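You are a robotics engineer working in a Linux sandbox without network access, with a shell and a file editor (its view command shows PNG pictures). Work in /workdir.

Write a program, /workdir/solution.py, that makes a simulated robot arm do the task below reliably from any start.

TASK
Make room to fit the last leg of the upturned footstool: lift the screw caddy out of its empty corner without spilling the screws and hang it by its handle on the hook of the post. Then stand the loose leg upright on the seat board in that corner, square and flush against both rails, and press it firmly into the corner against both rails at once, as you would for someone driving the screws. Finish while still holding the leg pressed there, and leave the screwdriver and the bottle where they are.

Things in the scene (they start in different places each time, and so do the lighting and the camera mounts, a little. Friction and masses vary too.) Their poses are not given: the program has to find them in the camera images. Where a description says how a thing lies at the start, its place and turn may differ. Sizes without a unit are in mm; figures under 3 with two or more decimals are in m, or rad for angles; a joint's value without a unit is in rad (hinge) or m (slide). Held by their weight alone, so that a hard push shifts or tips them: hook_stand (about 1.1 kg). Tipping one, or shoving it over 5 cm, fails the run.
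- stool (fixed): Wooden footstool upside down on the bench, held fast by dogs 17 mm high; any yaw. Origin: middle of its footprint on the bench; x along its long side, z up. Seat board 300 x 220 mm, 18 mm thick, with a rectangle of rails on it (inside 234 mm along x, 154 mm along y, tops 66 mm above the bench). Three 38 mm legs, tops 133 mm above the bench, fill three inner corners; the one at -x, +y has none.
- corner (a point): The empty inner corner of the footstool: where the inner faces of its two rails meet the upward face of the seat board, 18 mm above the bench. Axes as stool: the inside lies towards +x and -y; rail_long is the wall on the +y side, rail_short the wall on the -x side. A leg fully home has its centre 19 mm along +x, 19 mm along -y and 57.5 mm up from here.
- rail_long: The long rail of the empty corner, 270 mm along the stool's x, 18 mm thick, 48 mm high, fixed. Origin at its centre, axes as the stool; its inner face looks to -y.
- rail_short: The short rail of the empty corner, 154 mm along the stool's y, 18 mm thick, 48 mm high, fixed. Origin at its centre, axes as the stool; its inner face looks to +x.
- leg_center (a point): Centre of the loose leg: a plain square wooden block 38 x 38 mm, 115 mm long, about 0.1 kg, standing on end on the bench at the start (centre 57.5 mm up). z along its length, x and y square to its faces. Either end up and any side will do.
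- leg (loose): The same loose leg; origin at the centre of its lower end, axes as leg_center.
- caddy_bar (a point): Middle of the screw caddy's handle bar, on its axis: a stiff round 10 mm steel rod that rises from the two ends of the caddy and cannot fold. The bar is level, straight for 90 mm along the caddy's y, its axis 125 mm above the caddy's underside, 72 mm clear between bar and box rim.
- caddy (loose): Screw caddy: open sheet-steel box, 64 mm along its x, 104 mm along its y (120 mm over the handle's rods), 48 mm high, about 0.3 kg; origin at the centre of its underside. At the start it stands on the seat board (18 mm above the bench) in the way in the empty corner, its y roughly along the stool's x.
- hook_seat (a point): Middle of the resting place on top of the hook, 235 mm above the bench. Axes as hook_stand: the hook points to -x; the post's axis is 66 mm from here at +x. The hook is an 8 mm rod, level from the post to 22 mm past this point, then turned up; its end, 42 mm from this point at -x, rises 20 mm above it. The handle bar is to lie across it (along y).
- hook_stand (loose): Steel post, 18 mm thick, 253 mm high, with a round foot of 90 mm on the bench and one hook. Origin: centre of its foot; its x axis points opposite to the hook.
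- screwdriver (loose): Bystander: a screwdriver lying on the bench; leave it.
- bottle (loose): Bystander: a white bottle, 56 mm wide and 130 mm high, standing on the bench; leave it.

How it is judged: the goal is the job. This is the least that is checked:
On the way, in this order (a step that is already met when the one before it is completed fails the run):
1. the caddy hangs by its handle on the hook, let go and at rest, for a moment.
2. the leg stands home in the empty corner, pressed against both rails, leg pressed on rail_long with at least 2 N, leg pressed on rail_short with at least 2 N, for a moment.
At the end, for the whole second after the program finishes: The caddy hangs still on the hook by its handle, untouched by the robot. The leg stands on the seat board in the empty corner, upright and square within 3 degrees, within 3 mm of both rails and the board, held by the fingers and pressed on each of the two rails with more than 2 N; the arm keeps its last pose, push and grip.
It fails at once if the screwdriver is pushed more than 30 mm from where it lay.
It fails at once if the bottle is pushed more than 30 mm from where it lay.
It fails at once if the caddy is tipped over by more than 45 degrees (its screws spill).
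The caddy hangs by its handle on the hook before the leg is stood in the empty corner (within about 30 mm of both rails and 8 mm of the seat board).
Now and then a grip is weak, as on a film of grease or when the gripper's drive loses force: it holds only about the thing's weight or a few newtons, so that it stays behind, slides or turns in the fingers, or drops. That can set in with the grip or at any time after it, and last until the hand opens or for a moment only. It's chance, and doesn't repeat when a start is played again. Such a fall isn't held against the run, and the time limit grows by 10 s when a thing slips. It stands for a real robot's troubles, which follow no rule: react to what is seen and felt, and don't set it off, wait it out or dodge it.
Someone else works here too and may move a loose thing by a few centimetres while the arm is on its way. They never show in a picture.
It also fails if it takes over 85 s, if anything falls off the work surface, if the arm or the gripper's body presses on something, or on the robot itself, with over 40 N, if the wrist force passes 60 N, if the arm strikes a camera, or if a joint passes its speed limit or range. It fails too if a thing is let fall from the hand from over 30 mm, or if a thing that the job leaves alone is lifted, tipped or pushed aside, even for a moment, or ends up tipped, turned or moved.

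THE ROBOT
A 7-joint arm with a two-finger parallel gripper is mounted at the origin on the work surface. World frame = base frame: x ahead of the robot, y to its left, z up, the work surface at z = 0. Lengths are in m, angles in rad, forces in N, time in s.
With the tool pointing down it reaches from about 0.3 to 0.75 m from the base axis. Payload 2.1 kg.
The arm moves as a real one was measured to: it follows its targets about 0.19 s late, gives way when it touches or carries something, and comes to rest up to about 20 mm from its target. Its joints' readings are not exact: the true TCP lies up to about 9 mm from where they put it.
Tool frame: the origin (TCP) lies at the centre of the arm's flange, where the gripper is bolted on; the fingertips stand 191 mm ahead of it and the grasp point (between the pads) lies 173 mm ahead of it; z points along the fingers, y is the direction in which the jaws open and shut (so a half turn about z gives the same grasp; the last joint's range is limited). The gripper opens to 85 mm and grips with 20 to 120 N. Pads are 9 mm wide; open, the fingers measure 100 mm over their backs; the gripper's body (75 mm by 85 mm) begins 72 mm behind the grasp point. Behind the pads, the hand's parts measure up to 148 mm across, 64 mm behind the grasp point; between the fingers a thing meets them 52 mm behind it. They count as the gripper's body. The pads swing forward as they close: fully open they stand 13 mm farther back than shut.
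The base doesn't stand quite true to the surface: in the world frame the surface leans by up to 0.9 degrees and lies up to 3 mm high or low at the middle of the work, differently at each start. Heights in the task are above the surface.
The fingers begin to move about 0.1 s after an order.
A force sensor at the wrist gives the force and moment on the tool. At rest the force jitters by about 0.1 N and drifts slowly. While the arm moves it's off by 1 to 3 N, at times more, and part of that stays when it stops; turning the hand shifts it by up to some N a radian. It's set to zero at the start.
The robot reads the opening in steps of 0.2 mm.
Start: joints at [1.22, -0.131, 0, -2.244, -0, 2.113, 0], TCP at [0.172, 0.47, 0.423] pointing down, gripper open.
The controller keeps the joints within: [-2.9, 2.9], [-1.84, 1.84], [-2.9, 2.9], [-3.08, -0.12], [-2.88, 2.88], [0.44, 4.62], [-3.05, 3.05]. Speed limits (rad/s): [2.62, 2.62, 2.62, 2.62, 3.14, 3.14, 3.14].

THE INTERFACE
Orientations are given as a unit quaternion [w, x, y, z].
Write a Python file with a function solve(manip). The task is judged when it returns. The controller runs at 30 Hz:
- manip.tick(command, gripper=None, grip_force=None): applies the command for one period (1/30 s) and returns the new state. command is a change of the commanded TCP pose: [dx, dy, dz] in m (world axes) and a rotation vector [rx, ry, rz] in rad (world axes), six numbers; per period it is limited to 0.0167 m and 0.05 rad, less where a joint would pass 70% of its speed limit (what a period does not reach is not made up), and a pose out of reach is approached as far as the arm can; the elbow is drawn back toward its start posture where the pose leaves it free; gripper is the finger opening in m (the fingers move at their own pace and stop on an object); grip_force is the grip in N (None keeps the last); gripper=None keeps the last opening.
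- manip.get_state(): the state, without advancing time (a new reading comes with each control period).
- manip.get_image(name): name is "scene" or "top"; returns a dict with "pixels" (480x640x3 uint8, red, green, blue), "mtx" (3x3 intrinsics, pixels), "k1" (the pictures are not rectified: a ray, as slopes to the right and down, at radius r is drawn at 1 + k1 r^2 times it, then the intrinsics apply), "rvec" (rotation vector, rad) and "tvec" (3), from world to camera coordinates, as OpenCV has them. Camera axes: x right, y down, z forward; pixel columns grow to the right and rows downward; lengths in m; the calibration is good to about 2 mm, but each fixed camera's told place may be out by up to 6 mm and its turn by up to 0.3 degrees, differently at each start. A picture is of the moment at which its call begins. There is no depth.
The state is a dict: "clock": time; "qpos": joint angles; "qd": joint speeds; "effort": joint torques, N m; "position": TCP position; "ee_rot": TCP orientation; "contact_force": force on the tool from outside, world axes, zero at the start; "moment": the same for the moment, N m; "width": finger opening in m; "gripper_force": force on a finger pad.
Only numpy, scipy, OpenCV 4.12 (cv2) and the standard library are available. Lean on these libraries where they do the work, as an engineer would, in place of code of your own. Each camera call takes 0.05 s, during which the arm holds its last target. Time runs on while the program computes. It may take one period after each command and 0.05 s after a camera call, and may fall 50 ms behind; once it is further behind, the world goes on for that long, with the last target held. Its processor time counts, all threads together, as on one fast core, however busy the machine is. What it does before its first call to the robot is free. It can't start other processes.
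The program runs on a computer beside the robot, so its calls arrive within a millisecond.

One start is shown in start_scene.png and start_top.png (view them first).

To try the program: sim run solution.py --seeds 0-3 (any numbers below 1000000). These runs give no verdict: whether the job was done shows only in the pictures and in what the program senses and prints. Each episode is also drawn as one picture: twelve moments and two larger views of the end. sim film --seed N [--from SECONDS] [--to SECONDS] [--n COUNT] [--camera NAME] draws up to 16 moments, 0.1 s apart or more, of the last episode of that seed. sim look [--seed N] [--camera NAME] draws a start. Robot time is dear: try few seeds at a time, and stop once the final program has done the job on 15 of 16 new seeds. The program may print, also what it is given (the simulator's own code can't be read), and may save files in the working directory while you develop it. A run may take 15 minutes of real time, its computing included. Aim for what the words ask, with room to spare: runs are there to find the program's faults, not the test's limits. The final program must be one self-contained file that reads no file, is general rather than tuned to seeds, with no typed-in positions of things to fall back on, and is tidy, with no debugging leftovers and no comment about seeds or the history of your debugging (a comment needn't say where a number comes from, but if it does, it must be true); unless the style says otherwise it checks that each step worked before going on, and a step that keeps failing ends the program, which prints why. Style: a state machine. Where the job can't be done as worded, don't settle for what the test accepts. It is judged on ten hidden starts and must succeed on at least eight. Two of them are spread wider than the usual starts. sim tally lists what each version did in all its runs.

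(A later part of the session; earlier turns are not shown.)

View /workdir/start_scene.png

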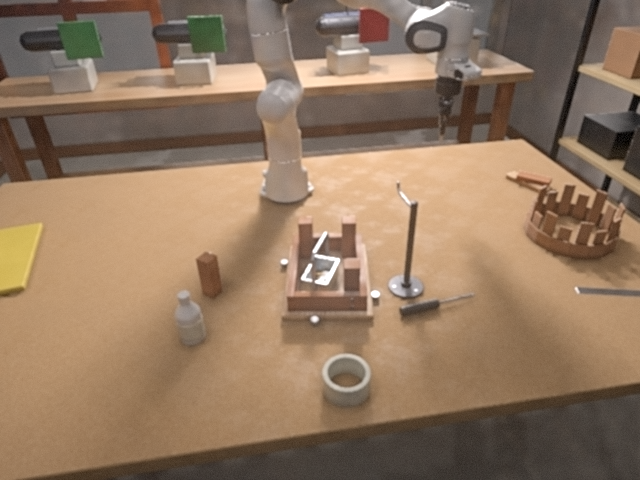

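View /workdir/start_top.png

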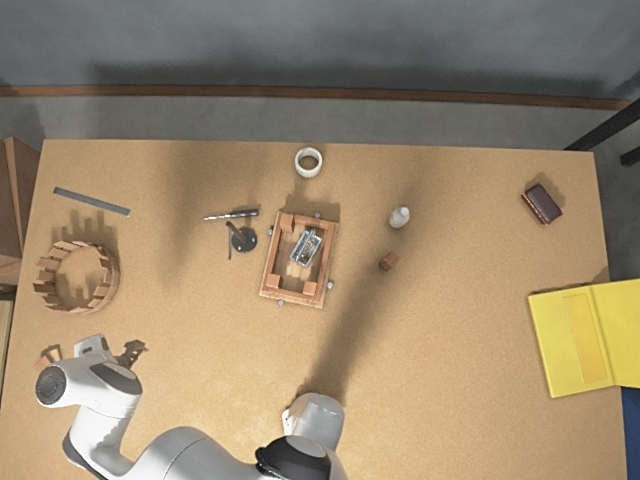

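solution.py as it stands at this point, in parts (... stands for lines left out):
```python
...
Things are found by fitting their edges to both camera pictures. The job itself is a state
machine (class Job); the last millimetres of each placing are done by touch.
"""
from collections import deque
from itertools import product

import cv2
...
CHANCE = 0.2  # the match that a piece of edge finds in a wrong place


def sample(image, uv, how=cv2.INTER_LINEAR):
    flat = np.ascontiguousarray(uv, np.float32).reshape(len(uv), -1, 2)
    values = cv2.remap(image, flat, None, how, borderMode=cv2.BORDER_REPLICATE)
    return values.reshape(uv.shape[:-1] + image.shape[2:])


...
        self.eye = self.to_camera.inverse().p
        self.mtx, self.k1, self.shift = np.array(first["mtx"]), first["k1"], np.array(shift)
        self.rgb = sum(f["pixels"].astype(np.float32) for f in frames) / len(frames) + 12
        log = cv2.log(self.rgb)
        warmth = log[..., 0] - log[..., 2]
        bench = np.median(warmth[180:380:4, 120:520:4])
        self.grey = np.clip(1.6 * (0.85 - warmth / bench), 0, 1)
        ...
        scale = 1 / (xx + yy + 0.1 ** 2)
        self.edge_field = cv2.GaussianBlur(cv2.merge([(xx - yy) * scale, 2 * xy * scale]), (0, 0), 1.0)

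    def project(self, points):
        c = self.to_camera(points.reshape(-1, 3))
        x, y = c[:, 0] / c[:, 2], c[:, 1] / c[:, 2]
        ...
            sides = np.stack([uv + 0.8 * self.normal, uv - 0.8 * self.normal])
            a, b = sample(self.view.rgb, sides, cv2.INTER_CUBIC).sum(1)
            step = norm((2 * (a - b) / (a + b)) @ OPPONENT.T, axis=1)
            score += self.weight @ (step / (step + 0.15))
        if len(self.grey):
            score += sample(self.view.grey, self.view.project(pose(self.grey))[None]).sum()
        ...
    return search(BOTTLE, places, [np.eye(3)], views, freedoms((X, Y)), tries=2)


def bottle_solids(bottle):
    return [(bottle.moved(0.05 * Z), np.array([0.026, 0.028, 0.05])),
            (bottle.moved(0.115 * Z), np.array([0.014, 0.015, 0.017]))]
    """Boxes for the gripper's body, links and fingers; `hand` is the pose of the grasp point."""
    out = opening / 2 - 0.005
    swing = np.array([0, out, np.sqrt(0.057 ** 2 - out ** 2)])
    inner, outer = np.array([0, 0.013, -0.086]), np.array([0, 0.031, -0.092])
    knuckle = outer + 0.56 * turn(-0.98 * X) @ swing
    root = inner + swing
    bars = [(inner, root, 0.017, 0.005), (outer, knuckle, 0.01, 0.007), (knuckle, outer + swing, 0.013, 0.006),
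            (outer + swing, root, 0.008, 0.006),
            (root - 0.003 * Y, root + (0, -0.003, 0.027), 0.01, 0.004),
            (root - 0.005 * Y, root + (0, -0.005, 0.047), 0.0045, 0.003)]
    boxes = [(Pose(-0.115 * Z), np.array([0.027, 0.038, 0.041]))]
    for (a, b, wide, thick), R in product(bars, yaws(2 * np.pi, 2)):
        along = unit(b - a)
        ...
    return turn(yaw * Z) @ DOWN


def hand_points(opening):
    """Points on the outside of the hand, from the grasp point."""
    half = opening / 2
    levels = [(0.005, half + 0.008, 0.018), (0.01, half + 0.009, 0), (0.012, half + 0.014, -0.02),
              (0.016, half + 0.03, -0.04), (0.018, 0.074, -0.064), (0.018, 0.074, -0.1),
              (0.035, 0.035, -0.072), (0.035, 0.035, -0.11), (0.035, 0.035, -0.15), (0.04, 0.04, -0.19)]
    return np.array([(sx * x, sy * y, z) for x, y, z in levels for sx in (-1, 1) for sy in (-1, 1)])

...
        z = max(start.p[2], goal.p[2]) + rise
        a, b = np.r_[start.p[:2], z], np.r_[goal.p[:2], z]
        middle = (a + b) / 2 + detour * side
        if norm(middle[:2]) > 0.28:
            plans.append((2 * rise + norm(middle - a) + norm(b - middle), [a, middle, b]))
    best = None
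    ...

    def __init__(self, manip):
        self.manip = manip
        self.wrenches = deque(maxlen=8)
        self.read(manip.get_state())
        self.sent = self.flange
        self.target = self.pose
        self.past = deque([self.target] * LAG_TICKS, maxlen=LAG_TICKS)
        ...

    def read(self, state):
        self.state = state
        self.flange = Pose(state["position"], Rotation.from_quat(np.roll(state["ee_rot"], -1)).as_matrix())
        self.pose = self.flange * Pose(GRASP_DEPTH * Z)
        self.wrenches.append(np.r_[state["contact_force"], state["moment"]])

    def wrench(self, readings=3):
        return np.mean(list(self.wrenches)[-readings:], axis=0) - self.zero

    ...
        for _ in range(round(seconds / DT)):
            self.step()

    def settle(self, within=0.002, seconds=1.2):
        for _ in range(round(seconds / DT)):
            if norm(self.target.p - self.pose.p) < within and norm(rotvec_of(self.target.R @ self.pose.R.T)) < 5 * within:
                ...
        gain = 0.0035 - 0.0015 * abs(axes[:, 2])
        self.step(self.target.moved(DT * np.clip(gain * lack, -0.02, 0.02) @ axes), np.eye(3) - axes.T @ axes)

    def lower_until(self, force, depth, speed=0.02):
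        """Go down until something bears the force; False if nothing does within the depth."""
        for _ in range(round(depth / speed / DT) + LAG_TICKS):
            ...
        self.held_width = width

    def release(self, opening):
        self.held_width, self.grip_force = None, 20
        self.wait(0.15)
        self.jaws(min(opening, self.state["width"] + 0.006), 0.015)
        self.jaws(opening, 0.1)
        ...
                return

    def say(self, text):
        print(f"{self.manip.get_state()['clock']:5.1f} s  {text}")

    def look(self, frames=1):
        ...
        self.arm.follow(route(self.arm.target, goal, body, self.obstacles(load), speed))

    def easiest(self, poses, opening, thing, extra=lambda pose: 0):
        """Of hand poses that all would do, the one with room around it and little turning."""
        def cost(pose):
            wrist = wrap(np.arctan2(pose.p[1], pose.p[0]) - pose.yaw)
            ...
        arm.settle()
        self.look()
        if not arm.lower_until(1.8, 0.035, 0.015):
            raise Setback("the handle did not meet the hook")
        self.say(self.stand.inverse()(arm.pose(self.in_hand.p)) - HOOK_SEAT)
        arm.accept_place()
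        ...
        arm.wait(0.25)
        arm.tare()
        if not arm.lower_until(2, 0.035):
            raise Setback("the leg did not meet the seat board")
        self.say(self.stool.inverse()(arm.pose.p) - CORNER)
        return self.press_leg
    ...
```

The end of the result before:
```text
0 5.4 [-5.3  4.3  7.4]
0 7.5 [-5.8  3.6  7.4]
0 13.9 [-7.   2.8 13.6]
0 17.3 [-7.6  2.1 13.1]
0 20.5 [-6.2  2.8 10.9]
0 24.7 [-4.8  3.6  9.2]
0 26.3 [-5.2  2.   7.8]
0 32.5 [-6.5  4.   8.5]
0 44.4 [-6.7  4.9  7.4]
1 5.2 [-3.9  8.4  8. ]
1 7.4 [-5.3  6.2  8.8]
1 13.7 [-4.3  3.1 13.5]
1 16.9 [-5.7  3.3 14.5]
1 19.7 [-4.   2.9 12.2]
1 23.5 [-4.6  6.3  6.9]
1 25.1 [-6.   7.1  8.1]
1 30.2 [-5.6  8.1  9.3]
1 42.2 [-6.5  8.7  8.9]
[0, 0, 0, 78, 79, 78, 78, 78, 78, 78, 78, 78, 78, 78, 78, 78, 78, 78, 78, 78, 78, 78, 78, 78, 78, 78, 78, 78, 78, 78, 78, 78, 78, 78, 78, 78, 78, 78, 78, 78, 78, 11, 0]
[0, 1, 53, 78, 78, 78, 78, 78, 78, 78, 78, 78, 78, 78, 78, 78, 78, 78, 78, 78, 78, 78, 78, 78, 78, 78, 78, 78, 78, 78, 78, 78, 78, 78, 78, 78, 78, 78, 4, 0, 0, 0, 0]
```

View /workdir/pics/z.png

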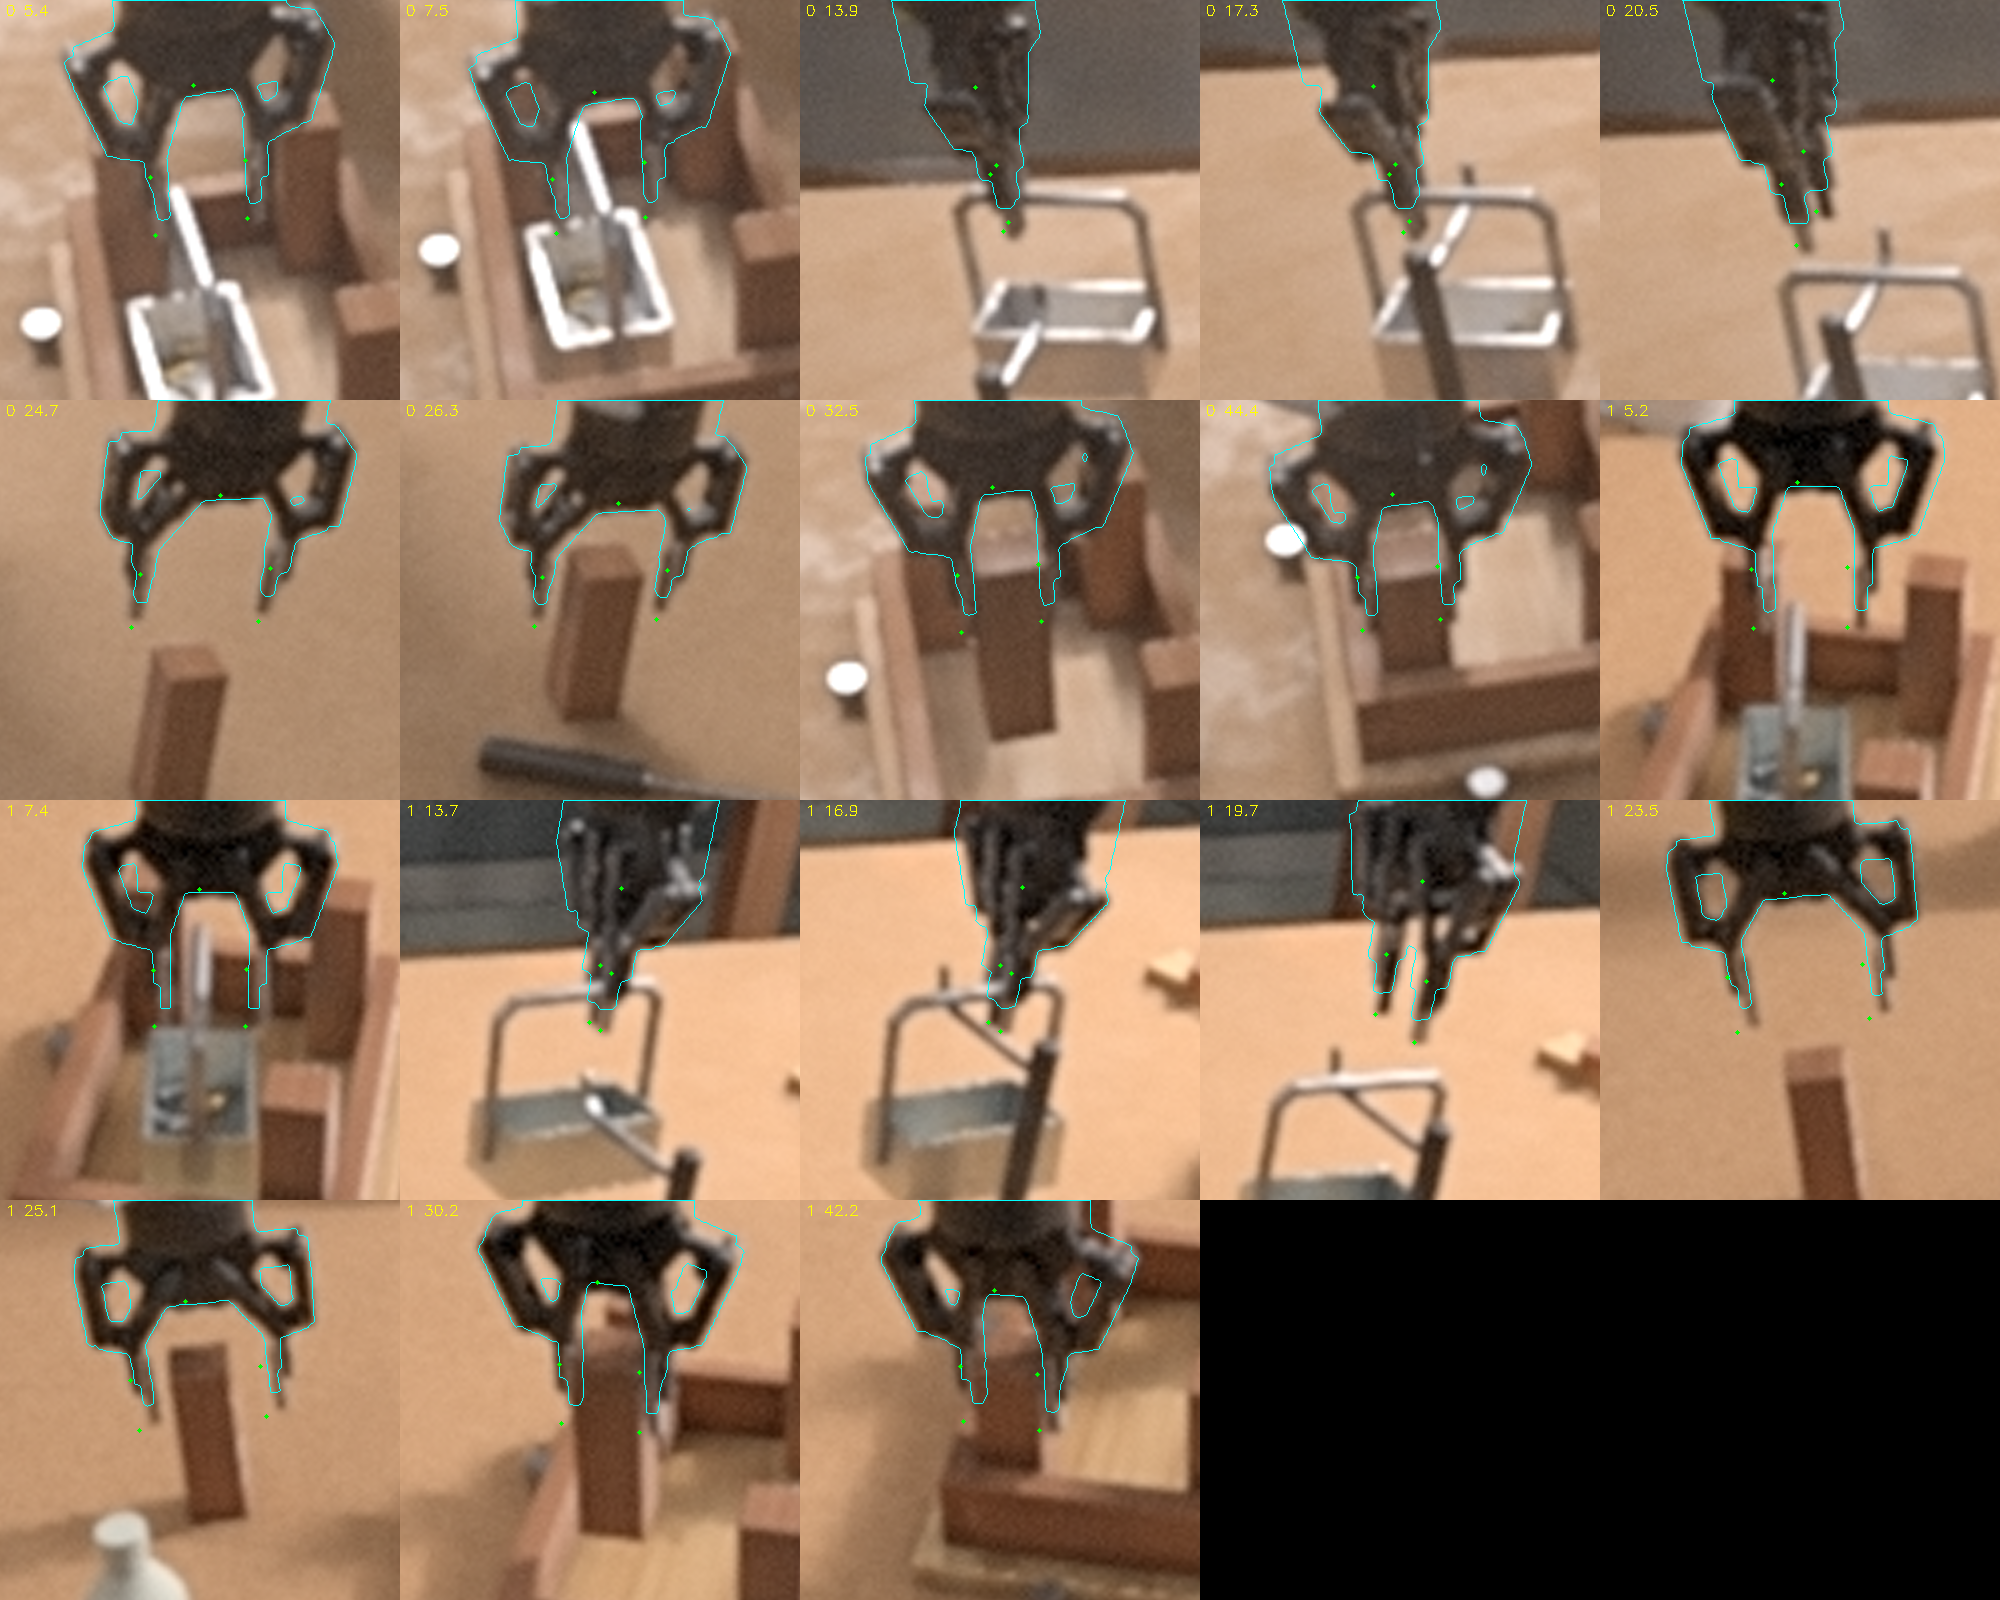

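```bash
cd /workdir; python3 - <<'E'
def sub(s,a,b):
    assert a in s,a
    return s.replace(a,b)
s=open('arm.py').read()
s=sub(s,"0.013, -0.086]), np.array([0, 0.031, -0.092])","0.013, -0.097]), np.array([0, 0.031, -0.103])")
s=sub(s,"(root - 0.003 * Y, root + (0, -0.003, 0.027), 0.01, 0.004)","(root - 0.002 * Y, root + (0, -0.002, 0.036), 0.008, 0.004)")
s=sub(s,"(0, -0.005, 0.047)","(0, -0.005, 0.058)")
s=sub(s,"Pose(-0.115 * Z), np.array([0.027, 0.038, 0.041])","Pose(-0.125 * Z), np.array([0.026, 0.035, 0.042])")
s=sub(s,'''(0.04, 0.04, -0.19)]''','''(0.045, 0.045, -0.19),
              (0.055, 0.055, -0.24), (0.055, 0.055, -0.3)]''')
s=sub(s,"if norm(middle[:2]) > 0.28:","if norm(middle[:2]) > min(0.3, norm(a[:2]), norm(b[:2])) - 0.02:")
s=sub(s,'''        self.wrenches = deque(maxlen=8)
''','''        self.wrenches = deque(maxlen=8)
        self.offset = np.zeros(3)  # from where the joints put the hand to where the cameras see it
''')
s=sub(s,'''        self.flange = Pose(state["position"], Rotation.from_quat(np.roll(state["ee_rot"], -1)).as_matrix())
''','''        R = Rotation.from_quat(np.roll(state["ee_rot"], -1)).as_matrix()
        self.flange = Pose(state["position"] + self.offset, R)
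''')
s=sub(s,'''    def wrench(''','''    def register(self, view, empty):
        """Correct the hand's position by a picture just taken. The arm does not move."""
        self.read(self.manip.get_state())
        change = limited(self.offset + hand_offset(self.pose, self.state["width"], view, empty), 0.018) - self.offset
        self.offset += change
        self.sent, self.target = self.sent.moved(change), self.target.moved(change)
        self.past.extend([self.target] * LAG_TICKS)
        self.read(self.state)

    def wrench(''')
s=sub(s,'''def hand_points(''','''def wrist_angle(hand):
    """Roughly the last joint's angle at a pose with level jaws."""
    return wrap(np.arctan2(hand.p[1], hand.p[0]) - np.arctan2(hand.R[0, 1], -hand.R[1, 1]))


def hand_points(''')
s=sub(s,'''    def lower_until(''','''    def slide(self, axes, forces, bearing):
        """Push until the hand has stopped along the last axis, against at least the bearing force."""
        travelled = []
        for _ in range(round(5 / DT)):
            self.push(axes, forces)
            travelled.append(axes[-1] @ self.pose.p)
            if travelled[-1] - travelled[0] > SLIDE_LIMIT:
                break
            if len(travelled) > 15 and np.ptp(travelled[-8:]) < 0.0004 and -axes[-1] @ self.wrench()[:3] > bearing:
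                return
        raise Setback("the hand found no firm stop")

    def lower_until(''').replace("SLIDE_LIMIT","reach").replace("forces, bearing)","forces, bearing, reach)")
s=sub(s,'''        self.held_width, self.grip_force = None, 20
        self.wait(0.15)''','''        self.held_width, self.grip_force = None, 20
        self.wait(0.2)''')
open('arm.py','w').write(s)

s=open('vis.py').read()
s=sub(s,'''    def project(self''','''    def changes_since(self, earlier):
        """A copy of this view in which only what has changed counts as evidence."""
        change = cv2.transform(cv2.log(self.rgb / earlier.rgb), OPPONENT)
        sharp = norm(cv2.GaussianBlur(change, (0, 0), 1) - cv2.GaussianBlur(change, (0, 0), 4), axis=2)
        other = copy(self)
        other.trust = cv2.dilate(np.clip((sharp - 0.02) / 0.03, 0, 1), np.ones((5, 5)))
        other.edge_field, other.grey = self.edge_field * other.trust[..., None], self.grey * other.trust
        return other

    def project(self''')
s=sub(s,"        log = cv2.log(self.rgb)\n","        self.trust = np.ones(self.rgb.shape[:2], np.float32)\n        log = cv2.log(self.rgb)\n")
s=sub(s,"(step / (step + 0.15))","(sample(self.view.trust, uv[1:2])[0] * step / (step + 0.15))")
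s=sub(s,"from itertools","from copy import copy\nfrom itertools").replace("import deque","import Counter, deque")
s=sub(s,'''def bottle_solids(''','''def find_caddy(views, stool, near, reach, blockers):
    """The caddy standing on the seat board or the bench, within reach of a place."""
    places = grid(np.r_[near[:2], stool.p[2] + BAR_HEIGHT], reach, 0.005)
    places = np.vstack([places[over_stool(stool, places, -0.058)] + BOARD_TOP * Z,
                        places[~over_stool(stool, places, 0.025)]])
    rough = search(CADDY, places, yaws(np.pi, 24), views, ON_PLANE, STOOL.solids(stool))
    return refine(CADDY, rough.pose, views, UPRIGHT, blockers)


def find_fallen(shape, views, near, heights, rotations, blockers):
    """A thing lying any way, at one of the heights near a place."""
    places = np.vstack([grid(np.r_[near[:2], z], 0.17, 0.007) for z in heights])
    busy = busyness(places + shape.edges[:, :3].mean(0), views, 25)
    places = places[np.argsort(-busy)[:900]]
    return search(shape, places, rotations, views, FREE, blockers, tries=8)


def find_leg(views, places, blockers):
    """The leg standing with its centre at one of the places."""
    rough = search(LEG, places, yaws(np.pi / 2, 4), views, tries=6).pose
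    fit = search(LEG, grid(rough.p, 0.009, 0.003), yaws(np.pi / 2, 9), views, UPRIGHT, blockers)
    if fit.match > LEG_MATCH:
        for _ in range(2):
            fit.pose = polish_leg(fit.pose, views, blockers=blockers)
    return fit


def bottle_solids(''')
s=sub(s,"\n\n\ndef sample(","\nSTOOL_MATCH, STAND_MATCH, CADDY_MATCH, LEG_MATCH = 0.4, 0.4, 0.42, 0.36  # the least that counts as found\n\n\ndef sample(")
s=sub(s,"    @property\n    def yaw",'''    @property
    def tilt(self):
        return np.arccos(min(abs(self.R[2, 2]), 1))

    @property
    def yaw''')
open('vis.py','w').write(s)
E
cat > job.py <<'E'


# ---------------------------------------------------------------- the job

BAR_GRIP_OFFSET = 0.025  # along the bar, which leaves its middle free for the hook
BAR_OPENING = 0.044
BAR_PASSING = 0.048  # above the seat: the hook's tip is then midway between bar and rim
LEG_GRIP_HEIGHT = 0.085
LEG_GRIP = (LEG_GRIP_HEIGHT - LEG_LENGTH / 2) * Z
LEG_OPENING = 0.072
LEG_HOME = CORNER + (LEG_SIDE / 2, -LEG_SIDE / 2, LEG_GRIP_HEIGHT)  # of the grasp point, in the stool
STANDOFF = 0.015  # from each rail, where the leg is set down
PRESS = np.array([3.0, 9.0, 9.0])  # N on the seat board, the long rail and the short rail
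ATTEMPTS = 4


class GiveUp(Exception):
    """The job cannot be finished."""


class Job:
    """The state machine: each state is a method that returns the next state, or raises a Setback."""

    def __init__(self, manip):
        self.manip = manip
        self.arm = Arm(manip)
        self.shifts = np.zeros((2, 2))
        self.first_views = self.before_views = None
        self.stool = self.stand = self.bottle = self.caddy = self.leg = None
        self.grasp = self.in_hand = self.seated = None

    def run(self):
        recovery = {
            self.survey: self.survey,
            self.locate_caddy: self.locate_caddy,
            self.reach_caddy: self.locate_caddy,
            self.grasp_caddy: self.locate_caddy,
            self.carry_caddy: self.locate_caddy,
            self.aim_caddy: self.back_off_hook,
            self.hang_caddy: self.back_off_hook,
            self.back_off_hook: self.locate_caddy,
            self.release_caddy: self.locate_caddy,
            self.locate_leg: self.locate_leg,
            self.stand_leg_up: self.locate_leg,
            self.reach_leg: self.locate_leg,
            self.grasp_leg: self.locate_leg,
            self.carry_leg: self.locate_leg,
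            self.lower_leg: self.lift_leg,
            self.lift_leg: self.locate_leg,
            self.seat_leg: self.regrip_leg,
            self.press_leg: self.regrip_leg,
            self.regrip_leg: self.locate_leg,
        }
        failures = Counter()
        state = self.survey
        while state:
            self.say(state.__name__)
            try:
                state = state()
            except Setback as setback:
                self.say(f"setback: {setback}")
                failures[state] += 1
                if failures[state] >= ATTEMPTS:
                    return self.say(f"giving up: {state.__name__} failed {ATTEMPTS} times ({setback})")
                state = recovery[state]
            except GiveUp as reason:
                return self.say(f"giving up: {reason}")

    # ------------------------------------------------------------ helpers

    def say(self, text):
        print(f"{self.manip.get_state()['clock']:5.1f} s  {text}")

    def look(self, frames=1):
        pictures = [[self.manip.get_image(name) for _ in range(frames)] for name in ("scene", "top")]
        return [View(*pair) for pair in zip(pictures, self.shifts)]

    def obstacles(self, without=None):
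        boxes = STOOL.solids(self.stool) + bottle_solids(self.bottle)
        for shape, pose, solids in ((STAND, self.stand, stand_solids), (CADDY, self.caddy, caddy_solids),
                                    (LEG, self.leg, LEG.solids)):
            if pose and shape is not without:
                boxes += solids(pose)
        return boxes

    def blockers(self, thing):
        return self.obstacles(thing) + self.arm.solids()

    def travel(self, goal, load=None, speed=0.35):
        arm = self.arm
        body = hand_points(arm.held_width or arm.opening)
        if load:
            body = np.vstack([body, self.in_hand(load.edges[::2, :3])])
        bench = (Pose(self.stool.p - 0.1 * Z), np.array([2, 2, 0.1]))
        arm.follow(route(arm.target, goal, body, self.obstacles(load) + [bench], speed))

    def easiest(self, poses, opening, thing):
        """Of hand poses that all would do, the one with room around it and little turning."""
        def cost(pose):
            wrist, now = wrist_angle(pose), wrist_angle(self.arm.target)
            gap = clearance(pose(hand_points(opening)), self.obstacles(thing)).min()
            swing = rotvec_of(pose.R @ self.arm.target.R.T)
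            awkward = abs(wrist) > 2.2 or abs(wrist - now + swing[2]) > np.pi
            return norm(swing) + 0.5 * abs(wrist) + 100 * awkward + 300 * max(0, 0.025 - gap)
        return min(poses, key=cost)

    def moved_to(self, shape, pose, views):
        """The thing's new pose if it is no longer where it was, else None."""
        blockers = self.blockers(shape)
        turned = [turn(a * Z) @ pose.R for a in np.linspace(-0.45, 0.45, 7)]
        here = refine(shape, pose, views, ON_PLANE, blockers)
        best = search(shape, grid(pose.p, 0.07, 0.004), turned, views, ON_PLANE, blockers, tries=2)
        best = max(best, here, key=lambda fit: fit.score)
        shifted = norm(best.pose.p - pose.p) > 0.009 or norm(rotvec_of(best.pose.R @ pose.R.T)) > 0.2
        return best.pose if shifted and Fit(shape, pose, views, blockers).score < 0.75 * best.score else None

    def step_aside(self, place):
        """Open the hand, and take it to where both cameras see the place."""
        arm = self.arm
        arm.held_width = None
        if arm.opening < BAR_OPENING:
            arm.jaws(max(BAR_OPENING, arm.state["width"] + 0.015), 0.15)
        arm.accept_place()
        arm.move(arm.target * Pose(-0.05 * Z), 0.2)
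        bearing = np.arctan2(place[1], place[0])
        bearing += -0.8 if bearing > 0.25 or -0.25 < bearing < 0 else 0.8
        if norm(arm.target.p[:2] - 0.42 * turn(bearing * Z)[:2, 0]) < 0.02:
            bearing = -np.sign(bearing) * 1.1
        wrist = np.clip(wrist_angle(arm.target), -1.2, 1.2)
        self.travel(Pose(turn(bearing * Z) @ (0.42, 0, 0.32), pointing_down(bearing - wrist)), speed=0.42)
        arm.wait(0.2)
        return self.look(2)

    def hover(self, shape, pose, height):
        """Go above the planned grasp, see that the thing is still there, and see where the hand is."""
        self.travel(self.grasp * Pose(-height * Z))
        self.arm.settle(0.003)
        self.arm.wait(0.1)
        views = self.look()
        self.arm.register(views[0], self.first_views[0])
        if self.moved_to(shape, pose, views):
            raise Setback("it has been moved")

    def pick(self, shape, pose, width, force):
        arm = self.arm
        arm.wait(0.25)
        arm.tare()
        above = self.grasp(-0.75 * norm(arm.target.p - self.grasp.p) * Z)
        arm.follow(trajectory(arm.target, [above], self.grasp, 0.07, 0.35), guard=5)
        arm.settle()
        if self.moved_to(shape, pose, self.look()):
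            raise Setback("it has been moved")
        arm.grip(width, force)
        self.in_hand = self.grasp.inverse() * pose

    def note_fall(self, action, name):
        """Carry out a move with a thing in the hand, remembering where the thing was last held."""
        try:
            action()
        finally:
            setattr(self, name, self.arm.pose * self.in_hand)

    def caddy_on_hook(self, views):
        """The caddy's pose if it is seen hanging on the hook, else None."""
        seat = self.stand * Pose(HOOK_SEAT + BAR_RADIUS * Z)
        turns = [seat.R @ turn(a * Z) @ turn(b * X) for a in np.linspace(-0.5, 0.5, 7) for b in (-0.3, -0.15, 0, 0.15, 0.3)]
        fit = search(CADDY, grid(seat.p, 0.036, 0.004), turns, views, FREE, self.blockers(CADDY), tries=2)
        self.say(f"DBG hook {fit.match:.2f} {seat.inverse()(fit.pose.p)} {np.degrees(rotvec_of(seat.R.T @ fit.pose.R))}")
        return fit.pose if fit.match > CADDY_MATCH and abs(fit.pose.p[2] - seat.p[2]) < 0.02 else None

    def leg_places(self, views):
        places = bench_places(views, self.stool, LEG_LENGTH / 2)
        for other, radius in ((self.stand, 0.055), (self.bottle, 0.04)):
            places = places[norm((places - other.p)[:, :2], axis=1) > radius]
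        return places

    def leg_lean(self, views):
        """By what angle the held leg is seen to have turned about the jaws' axis."""
        held, blockers = self.arm.pose * self.in_hand, self.blockers(LEG)
        jaws = self.arm.pose.R[:, 1]
        seen = polish_leg(held, views[:1], (jaws,), blockers)
        self.say(f"DBG lean {np.degrees(rotvec_of(seen.R @ held.R.T) @ jaws):.1f}")
        return norm(rotvec_of(seen.R @ held.R.T))

    def corner_axes(self):
        return np.array([-Z, Y, -X]) @ self.stool.R.T

    # ------------------------------------------------------------ states: the caddy

    def survey(self):
        self.shifts = np.zeros((2, 2))
        views = self.first_views = self.before_views = self.look(2)
        stool = find_stool(views)
        self.stool, self.shifts = stool.pose, [view.shift for view in views]
        places = bench_places(views, self.stool, 0)
        stand = find_stand(views, places)
        self.stand = stand.pose
        self.bottle = find_bottle(views, places[norm(places - self.stand.p, axis=1) > 0.06]).pose
        caddy = find_caddy(views, self.stool, self.stool.p, 0.095, self.obstacles(CADDY))
        self.caddy = caddy.pose
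        leg = find_leg(views, self.leg_places(views), self.obstacles(LEG))
        self.leg = leg.pose
        for name, fit, least in (("stool", stool, STOOL_MATCH), ("hook", stand, STAND_MATCH),
                                 ("caddy", caddy, CADDY_MATCH)):
            if fit.match < least:
                raise Setback(f"the {name} is not to be seen")
        return self.reach_caddy

    def locate_caddy(self):
        views = self.step_aside(self.caddy.p)
        self.stand = self.moved_to(STAND, self.stand, views) or self.stand
        hanging = self.caddy_on_hook(views)
        if hanging:
            self.caddy, self.before_views = hanging, views
            return self.reach_leg
        blockers = self.blockers(CADDY)
        fit = find_caddy(views, self.stool, self.caddy.p, 0.15, blockers)
        if fit.match < 0.62:
            tilts = [turn((a, b, 0)) for a, b in product(np.linspace(-0.5, 0.5, 5), repeat=2)]
            fresh = [view.changes_since(old) for view, old in zip(views, self.before_views)]
            fallen = find_fallen(CADDY, fresh, self.caddy.p, np.arange(0.11, 0.205, 0.01),
                                 [R for tilt in tilts for R in yaws(np.pi, 12, tilt)], blockers)
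            fallen = refine(CADDY, fallen.pose, views, FREE, blockers)
            self.say(f"DBG caddy {fit.match:.2f} {fit.score:.0f} fallen {fallen.match:.2f} {fallen.score:.0f} {fallen.pose.tilt:.2f}")
            if fallen.score > 1.1 * fit.score:
                fit = fallen
        if fit.match < CADDY_MATCH:
            raise Setback("the caddy is not to be seen")
        if fit.pose.tilt > np.pi / 4:
            raise GiveUp("the caddy has tipped over")
        self.caddy = fit.pose
        return self.reach_caddy

    def reach_caddy(self):
        bar = self.caddy.R[:, 1]
        grasps = [Pose(self.caddy.p + side * BAR_GRIP_OFFSET * bar, R)
                  for side in (-1, 1) for R in yaws(2 * np.pi, 2, pointing_down(np.arctan2(bar[1], bar[0])))]
        self.grasp = self.easiest(grasps, BAR_OPENING, CADDY)
        self.arm.opening = BAR_OPENING
        self.hover(CADDY, self.caddy, 0.055)
        return self.grasp_caddy

    def grasp_caddy(self):
        arm = self.arm
        self.pick(CADDY, self.caddy, 2 * BAR_RADIUS, 80)
        height = self.stand(HOOK_SEAT)[2] + BAR_PASSING
        arm.move(arm.target.moved((height - arm.target.p[2]) * Z), 0.12, guard=18)
        return self.carry_caddy

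    def carry_caddy(self):
        arm = self.arm
        self.stand = self.moved_to(STAND, self.stand, self.look()) or self.stand
        lead = 0.105 if norm(self.stand(HOOK_SEAT)[:2]) > 0.38 else 0.08
        level = [self.stand * Pose(HOOK_SEAT + (-lead, 0, BAR_PASSING), R) for R in yaws(2 * np.pi, 2)]
        goal = self.easiest([pose * self.in_hand.inverse() for pose in level], 2 * BAR_RADIUS, CADDY)
        self.note_fall(lambda: self.travel(goal, CADDY, 0.25), "caddy")
        arm.settle()
        return self.aim_caddy

    def aim_caddy(self):
        """See the hook and the held caddy in the same picture, so that camera errors cancel."""
        arm = self.arm
        arm.wait(0.1)
        views = self.look()
        moved = self.moved_to(STAND, self.stand, views)
        if moved:
            self.stand = moved
            raise Setback("the hook has been moved")
        blockers = self.blockers(CADDY)
        fits = [slide_over(CADDY, arm.pose * Pose(R=turn(a * Y)) * self.in_hand, views[0], 0.018, blockers)
                for a in (0, -0.1, 0.1, -0.2, 0.2, -0.3, 0.3)]
        fit = max(fits, key=lambda f: f.score * (1.08 if f is fits[0] else 1))
        self.say(f"DBG aim {[round(float(f.match), 2) for f in fits]} {fit.pose.p - arm.pose(self.in_hand.p)} off {arm.offset}")
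        if fit.match < 0.35:
            raise Setback("the caddy is not to be seen in the hand")
        self.in_hand = arm.pose.inverse() * fit.pose
        return self.hang_caddy

    def hang_caddy(self):
        arm = self.arm
        # If the caddy has turned in the fingers, the hand leans so that it hangs level.
        R = turn(np.cross(arm.target.R @ self.in_hand.R[:, 2], Z)) @ arm.target.R

        def bar_at(height):
            return Pose(self.stand(HOOK_SEAT + (-0.004, 0, height)) - R @ self.in_hand.p, R)

        arm.wait(0.15)
        arm.tare()
        over = bar_at(BAR_PASSING)
        arm.follow(trajectory(arm.target, [over.p - 0.07 * self.stand.R[:, 0]], over, 0.08, 0.35), guard=4.5)
        arm.move(bar_at(0.024), 0.06, guard=5)
        arm.settle()
        arm.tare()
        if not arm.lower_until(1.6, 0.036, 0.015):
            raise Setback("the handle did not meet the hook")
        self.say(f"DBG touch {self.stand.inverse()(arm.pose(self.in_hand.p)) - HOOK_SEAT}")
        return self.release_caddy

    def back_off_hook(self):
        arm = self.arm
        self.caddy = arm.pose * self.in_hand
        if not arm.held_width:
            return self.locate_caddy
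        x, _, z = self.stand.inverse()(self.caddy.p) - HOOK_SEAT
        arm.move(arm.target.moved((BAR_PASSING - z) * Z), 0.06)
        arm.move(arm.target.moved(min(-0.09 - x, 0) * self.stand.R[:, 0]), 0.08)
        return self.carry_caddy

    def release_caddy(self):
        arm = self.arm
        self.caddy = arm.pose * self.in_hand
        arm.accept_place()
        arm.release(0.038)
        arm.move(arm.target * Pose(-0.065 * Z), 0.1)
        arm.wait(0.2)
        views = self.look(2)
        hanging = self.caddy_on_hook(views)
        if not hanging:
            raise Setback("the caddy is not seen on the hook")
        self.caddy, self.before_views = hanging, views
        if Fit(LEG, self.leg, views, self.blockers(LEG)).match < LEG_MATCH or self.moved_to(LEG, self.leg, views):
            fit = find_leg(views, self.leg_places(views), self.blockers(LEG))
            self.say(f"DBG leg moved {fit.pose.p - self.leg.p}")
            if fit.match < LEG_MATCH:
                return self.locate_leg
            self.leg = fit.pose
        return self.reach_leg

    # ------------------------------------------------------------ states: the leg

    def locate_leg(self):
        views = self.step_aside(self.leg.p)
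        blockers = self.blockers(LEG)
        places = self.leg_places(views)
        places = places[np.argsort(norm(places - self.leg.p, axis=1))[:1500]]
        fit = find_leg(views, places, blockers)
        self.say(f"DBG leg {fit.match:.2f} {fit.score:.0f} {fit.pose.p}")
        if fit.match < 0.46 or norm((fit.pose.p - self.leg.p)[:2]) > 0.08:
            fresh = [view.changes_since(old) for view, old in zip(views, self.before_views)]
            rotations = yaws(np.pi / 2, 6) + yaws(np.pi, 18, turn(np.pi / 2 * Y))
            rotations += [R for lean in np.arange(0.25, 1.4, 0.22) for R in yaws(2 * np.pi, 24, turn(lean * Y))]
            fallen = find_fallen(LEG, fresh, self.leg.p, self.stool.p[2] + np.arange(0.019, 0.09, 0.0094), rotations, blockers)
            self.say(f"DBG fallen {fallen.match:.2f} {fallen.score:.0f} {fallen.pose.p} {fallen.pose.tilt:.2f}")
            if fallen.match > LEG_MATCH and fallen.score > Fit(LEG, fit.pose, fresh, blockers).score:
                fit = fallen
                if fit.pose.tilt < 0.2:
                    upright = refine(LEG, Pose(fit.pose.p, turn(fit.pose.yaw * Z)), views, UPRIGHT, blockers)
                    fit.pose = polish_leg(upright.pose, views, blockers=blockers)
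        if fit.match < LEG_MATCH:
            raise Setback("the leg is not to be seen")
        self.leg = fit.pose
        self.latest_views = views
        return self.reach_leg if self.leg.tilt < 0.2 else self.stand_leg_up

    def stand_leg_up(self):
        """Take the fallen leg near one end with the hand aslant, turn it upright and stand it on the bench."""
        arm, leg = self.arm, self.leg
        jaws = min(leg.R.T[:2], key=lambda axis: abs(axis[2]))
        options = {}
        for top in (leg.R[:, 2], -leg.R[:, 2]):
            under = unit(np.cross(top, jaws)) * -np.sign(np.cross(top, jaws)[2])
            for slant, way in product(np.radians([0, 20, 40, 60, 75]), (-1, 1)):
                ahead = np.sin(slant) * under - np.cos(slant) * top
                if ahead[2] < -0.8:
                    R = np.c_[np.cross(way * jaws, ahead), way * jaws, ahead]
                    options[Pose(leg.p + LEG_GRIP[2] * top - 0.006 * ahead, R)] = np.c_[np.cross(jaws, top), jaws, top]
        if not options:
            raise Setback("the leg lies where the hand cannot take it")
        self.grasp = self.easiest(options, LEG_OPENING, LEG)
        self.leg = Pose(leg.p, options[self.grasp])
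        arm.opening = LEG_OPENING
        self.hover(LEG, self.leg, 0.07)
        self.pick(LEG, self.leg, LEG_SIDE, 120)
        arm.move(arm.target.moved(0.07 * Z), 0.15, guard=18)

        places = workspace(self.stool.p[2], 0.02)
        radius = norm(places[:, :2], axis=1)
        room = np.minimum(clearance(places + 0.1 * Z, self.obstacles(LEG)), 0.16)
        cost = (norm(places - leg.p, axis=1) + 5 * np.maximum(abs(radius - 0.5) - 0.06, 0) - 10 * room
                + 20 * busyness(places, self.latest_views[1:], 25))
        spot = places[cost.argmin()] + (LEG_LENGTH / 2 + 0.022) * Z
        # With the jaws along the radius the hand lies across the arm, and the wrist stays off the bench.
        outward = turn((np.arctan2(spot[1], spot[0]) + np.pi / 2) * Z)
        goal = self.easiest([Pose(spot, R) * self.in_hand.inverse() for R in yaws(2 * np.pi, 2, outward)], LEG_OPENING, LEG)
        self.note_fall(lambda: self.travel(goal, LEG, 0.25), "leg")
        arm.settle()
        arm.wait(0.2)
        arm.tare()
        if not arm.lower_until(2, 0.045, 0.025):
            raise Setback("the leg did not meet the bench")
        arm.accept_place()
        arm.release(0.08)
        arm.move(arm.target * Pose(-0.08 * Z), 0.15)
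        fit = find_leg(self.look(2), grid(spot - 0.022 * Z, 0.04, 0.004), self.blockers(LEG))
        if fit.match < LEG_MATCH:
            raise Setback("the leg did not stay upright")
        self.leg = fit.pose
        return self.reach_leg

    def reach_leg(self):
        grasps = [Pose(self.leg.p + LEG_GRIP, R) for R in yaws(2 * np.pi, 4, pointing_down(self.leg.yaw))]
        self.grasp = self.easiest(grasps, LEG_OPENING, LEG)
        self.arm.opening = LEG_OPENING
        self.hover(LEG, self.leg, 0.075)
        return self.grasp_leg

    def grasp_leg(self):
        arm = self.arm
        self.pick(LEG, self.leg, LEG_SIDE, 120)
        self.say(f"DBG width {arm.state['width']} off {arm.offset}")
        arm.move(arm.target.moved(0.04 * Z), 0.1, guard=18)
        return self.carry_leg

    def carry_leg(self):
        point = self.stool(LEG_HOME + (STANDOFF, -STANDOFF, 0.075))
        poses = [Pose(point, R) for R in yaws(2 * np.pi, 4, pointing_down(self.stool.yaw))]
        self.note_fall(lambda: self.travel(self.easiest(poses, LEG_SIDE, LEG), LEG, 0.25), "leg")
        self.arm.settle(0.003)
        self.arm.wait(0.1)
        views = self.look(2)
        self.arm.register(views[0], self.first_views[0])
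        self.lean = self.leg_lean(views)
        self.standoff = STANDOFF + LEG_GRIP_HEIGHT * self.lean * (self.lean > 0.05)
        return self.lower_leg

    def lower_leg(self):
        arm = self.arm
        above, low = (self.stool(LEG_HOME + (self.standoff, -self.standoff, z)) for z in (0.065, 0.012))
        arm.wait(0.2)
        arm.tare()
        for pose in trajectory(arm.target, [above], Pose(low, arm.target.R), 0.06, 0.35):
            if arm.wrench()[2] > 2.5:
                break
            arm.step(pose)
        if not arm.lower_until(2.2, 0.03):
            raise Setback("the leg did not meet the seat board")
        self.leg = arm.pose * self.in_hand
        height = arm.pose.p[2] - self.stool(LEG_HOME)[2]
        self.say(f"DBG down {self.stool.inverse()(arm.pose.p) - LEG_HOME} off {arm.offset}")
        if height > 0.04:
            raise Setback("the leg came down on a rail")
        if height > 0.009 or self.lean > 0.05:
            self.say("the leg has shifted in the fingers")
            return self.regrip_leg
        return self.seat_leg

    def lift_leg(self):
        """Try again farther from the rails."""
        arm = self.arm
        if not arm.held_width:
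            return self.locate_leg
        self.standoff += 0.012
        arm.move(arm.target.moved(0.015 * Z), 0.06)
        arm.move(arm.target.moved(self.stool.R @ (0.012, -0.012, 0)), 0.06)
        arm.settle()
        return self.lower_leg

    def seat_leg(self):
        """Slide the leg over the board to the long rail, then along that to the short rail."""
        arm, axes = self.arm, self.corner_axes()
        for forces in ((1.5, 7), (1.5, 2.5, 8)):
            pushed = axes[:len(forces)]
            arm.slide(pushed, forces, 0.5 * forces[-1], pushed[-1] @ (self.stool(LEG_HOME) - arm.pose.p) + 0.013)
        self.seated = arm.pose.p
        self.say(f"DBG seated {self.stool.inverse()(arm.pose.p) - LEG_HOME}")
        return self.press_leg

    def press_leg(self):
        arm, axes = self.arm, self.corner_axes()

        def check_firm():
            if (axes @ (arm.pose.p - self.seated)).max() > 0.0025:
                raise Setback("the leg gave way in the fingers")

        steady = 0
        for _ in range(round(5 / DT)):
            arm.push(axes, PRESS)
            check_firm()
            near = (abs(PRESS + axes @ arm.wrench()[:3]) < 2).all()
            steady = steady + 1 if near and norm(rotvec_of(arm.target.R @ arm.pose.R.T)) < 0.012 else 0
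            if steady > 10:
                break
        arm.hold(0.3)
        lean = self.leg_lean(self.look(2))
        arm.hold(0.3)
        check_firm()
        board, long_rail, short_rail = -axes @ arm.wrench(8)[:3]
        self.say(f"DBG creep {axes @ (arm.pose.p - self.seated)} rot {np.degrees(rotvec_of(arm.target.R @ arm.pose.R.T))}")
        if min(long_rail, short_rail) < 0.6 * PRESS[1]:
            raise Setback("the push on the rails does not hold")
        self.say(f"done: pressing with {long_rail:.1f} N and {short_rail:.1f} N on the rails, {board:.1f} N down")
        return None

    def regrip_leg(self):
        """Draw back from the rails, let the leg stand on the board by itself, and take it anew."""
        arm, axes = self.arm, self.corner_axes()
        if not arm.held_width:
            return self.locate_leg
        arm.accept_place()
        beyond = axes[1:] @ (arm.pose.p - self.stool(LEG_HOME)) + 0.007
        back = -np.maximum(beyond, 0) @ axes[1:]
        if back.any():
            for tick in range(45):
                arm.target = arm.target.moved(back / 15 * (tick < 15))
                arm.push(axes[:1], 2)
            arm.accept_place()
        arm.release(LEG_OPENING)
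        self.leg = Pose(np.r_[arm.pose.p[:2], self.stool(LEG_HOME)[2]] - LEG_GRIP, self.stool.R)
        arm.move(Pose(self.leg.p + LEG_GRIP, arm.target.R), 0.05, guard=8)
        arm.grip(LEG_SIDE, 120)
        return self.seat_leg


def solve(manip):
    Job(manip).run()
E
python3 - <<'E'
s=open('/workdir/arm.py').read()
s=s.replace('''    def settle(''','''    def hold(self, seconds):
        """Leave the orders as they are, as they will be when the program has ended."""
        for _ in range(round(seconds / DT)):
            self.read(self.manip.tick(np.zeros(6)))

    def settle(''')
open('/workdir/arm.py','w').write(s)
E
cat > run.sh <<'E'
cat vis.py arm.py job.py > solution.py; cat solution.py wrap.py $2 > dev.py
sim run dev.py --seeds $1 | awk '/^seed/{s=$2; sub(":","",s)} /data\/c/{system("mv " $1 " data/r" s ".pkl");print "";next} NF==3&&$2=="s"{printf " [%s %s]",$1,$3;next} /printed:/{next} {sub(/\(forces.*limit\)/,"");print}'
E
bash run.sh 2-5
```

```text
seed 2: ran (67.48 s, 3.35 s of it while the program computed)
  peaks : {'wrist_N': 16.62, 'joint_speed': 0.4}
 [0.0 survey] [1.7 reach_caddy] [5.5 grasp_caddy] [9.6 carry_caddy] [13.6 aim_caddy]     14.1 s  DBG aim [0.59, 0.53, 0.57, 0.49, 0.51, 0.43, 0.5] [ 0.0021  0.004  -0.0062] off [0.0006 0.0056 0.0005]
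 [14.1 hang_caddy]     18.2 s  DBG touch [-0.0042  0.0002  0.003 ]
 [18.2 release_caddy]     20.8 s  DBG hook 0.52 [ 0.0013 -0.      0.    ] [ 3.6105 -0.9876  3.5484]
 [20.9 reach_leg]     24.3 s  setback: it has been moved
 [24.3 locate_leg]     27.1 s  DBG leg 0.54 16 [0.5467 0.2694 0.0591]
 [27.1 reach_leg]     30.3 s  setback: it has been moved
 [30.3 locate_leg]     33.1 s  DBG leg 0.55 16 [0.5461 0.2689 0.0604]
 [33.1 reach_leg]     36.2 s  setback: it has been moved
 [36.2 locate_leg]     39.0 s  DBG leg 0.54 16 [0.5461 0.2689 0.0607]
 [39.0 reach_leg] [42.2 grasp_leg]     45.5 s  DBG width 0.037297000000000004 off [-0.0013  0.0031  0.0018]
 [46.2 carry_leg]     49.6 s  DBG lean -0.2
 [49.6 lower_leg]     52.1 s  DBG down [ 0.0148 -0.0152 -0.0001] off [-0.0006  0.0039  0.0011]
 [52.1 seat_leg]     55.0 s  DBG seated [0.0047 0.002  0.    ]
 [55.0 press_leg]     55.1 s  setback: the leg gave way in the fingers
 [55.1 regrip_leg] [59.2 seat_leg]     62.1 s  DBG seated [-0.0086  0.0016  0.0022]
 [62.1 press_leg]     65.8 s  DBG lean 0.0
     66.1 s  DBG creep [-0.0001  0.0003  0.0001] rot [-0.0042  0.3491 -0.163 ]
     66.1 s  done: pressing with 9.8 N and 8.7 N on the rails, 4.0 N down

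seed 3: ran (46.9 s, 2.43 s of it while the program computed)
  peaks : {'wrist_N': 15.47, 'joint_speed': 0.36}; upsets: ['hook_stand was moved 25 mm at 16.2 s']
 [0.0 survey] [1.7 reach_caddy] [5.7 grasp_caddy] [9.8 carry_caddy] [14.8 aim_caddy]     15.2 s  DBG aim [0.57, 0.52, 0.57, 0.5, 0.53, 0.38, 0.46] [-0.0002  0.0011 -0.0028] off [ 0.0008  0.0012 -0.0011]
 [15.2 hang_caddy]     20.6 s  DBG touch [-0.0038 -0.0004 -0.003 ]
 [20.6 release_caddy]     23.2 s  DBG hook 0.50 [ 0.0173  0.0048 -0.0015] [14.1355 -0.8038 16.6954]
 [23.2 reach_leg] [27.9 grasp_leg]     30.9 s  DBG width 0.035636 off [-0.0017 -0.0037 -0.0013]
 [31.6 carry_leg]     35.4 s  DBG lean 1.0
 [35.4 lower_leg]     37.7 s  DBG down [ 0.0147 -0.0148  0.0078] off [-0.0098  0.0013  0.0121]
 [37.7 seat_leg]     41.3 s  DBG seated [-0.0066  0.0066  0.0074]
 [41.3 press_leg]     45.2 s  DBG lean -0.4
     45.5 s  DBG creep [0.0003 0.0007 0.0004] rot [-0.0588 -0.1226 -0.1816]
     45.5 s  done: pressing with 8.7 N and 8.8 N on the rails, 2.0 N down

seed 4: ran (45.39 s, 2.56 s of it while the program computed)
  peaks : {'wrist_N': 17.24, 'joint_speed': 0.3}
 [0.0 survey] [1.9 reach_caddy] [5.8 grasp_caddy] [10.1 carry_caddy] [14.3 aim_caddy]     14.8 s  DBG aim [0.57, 0.53, 0.5, 0.49, 0.5, 0.41, 0.39] [-0.0031  0.0001  0.0068] off [-0.0057  0.0013  0.0091]
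 [14.8 hang_caddy]     19.8 s  DBG touch [-0.0055 -0.0011  0.007 ]
 [19.8 release_caddy]     22.4 s  DBG hook 0.58 [-0.0067 -0.0022  0.0028] [ 1.1127 -2.4391 -4.9398]
 [22.4 reach_leg] [26.8 grasp_leg]     29.6 s  DBG width 0.037297000000000004 off [-0.0022  0.0037  0.002 ]
 [30.3 carry_leg]     34.3 s  DBG lean -1.8
 [34.3 lower_leg]     36.8 s  DBG down [ 0.0145 -0.0147 -0.001 ] off [-0.0039  0.0039  0.0044]
 [36.8 seat_leg]     40.4 s  DBG seated [-0.0089  0.0038 -0.0003]
 [40.4 press_leg]     43.7 s  DBG lean 0.0
     44.0 s  DBG creep [-0.      0.0003  0.0001] rot [ 0.1731  0.426  -0.0154]
     44.0 s  done: pressing with 9.9 N and 8.4 N on the rails, 4.1 N down

seed 5: ran (47.37 s, 2.27 s of it while the program computed)
  peaks : {'wrist_N': 10.86, 'joint_speed': 0.37}
 [0.0 survey] [1.6 reach_caddy] [5.0 grasp_caddy] [9.2 carry_caddy] [13.4 aim_caddy]     13.8 s  DBG aim [0.49, 0.48, 0.5, 0.42, 0.46, 0.38, 0.4] [ 0.0013  0.0032 -0.0042] off [-0.0086  0.0014  0.0144]
 [13.8 hang_caddy]     19.2 s  DBG touch [-0.0047  0.0003  0.0016]
 [19.2 release_caddy]     21.7 s  DBG hook 0.56 [0.0065 0.0063 0.005 ] [ 0.3472 -1.3008 -0.5664]
 [21.8 reach_leg] [26.1 grasp_leg]     28.8 s  DBG width 0.035787 off [-0.0039 -0.0029  0.0027]
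 [29.6 carry_leg]     32.5 s  DBG lean -1.5
 [32.5 lower_leg]     34.8 s  DBG down [ 0.0147 -0.0149  0.0014] off [-0.0037  0.0007  0.0043]
 [34.8 seat_leg]     37.3 s  DBG seated [0.0144 0.0015 0.002 ]
 [37.3 press_leg]     37.6 s  setback: the leg gave way in the fingers
 [37.6 regrip_leg] [41.7 seat_leg]     44.2 s  DBG seated [ 0.0002 -0.002   0.001 ]
 [44.2 press_leg]     45.7 s  DBG lean -6.5
     46.0 s  DBG creep [-0.0001  0.0007  0.0002] rot [ 0.3629 -0.5501  0.0304]
     46.0 s  done: pressing with 7.4 N and 7.7 N on the rails, 3.2 N down

seed 2 drawn, picture: /workdir/pics/film_45_2.png
seed 3 drawn, picture: /workdir/pics/film_45_3.png
seed 4 drawn, picture: /workdir/pics/film_45_4.png
seed 5 drawn, picture: /workdir/pics/film_45_5.png
4 run
```

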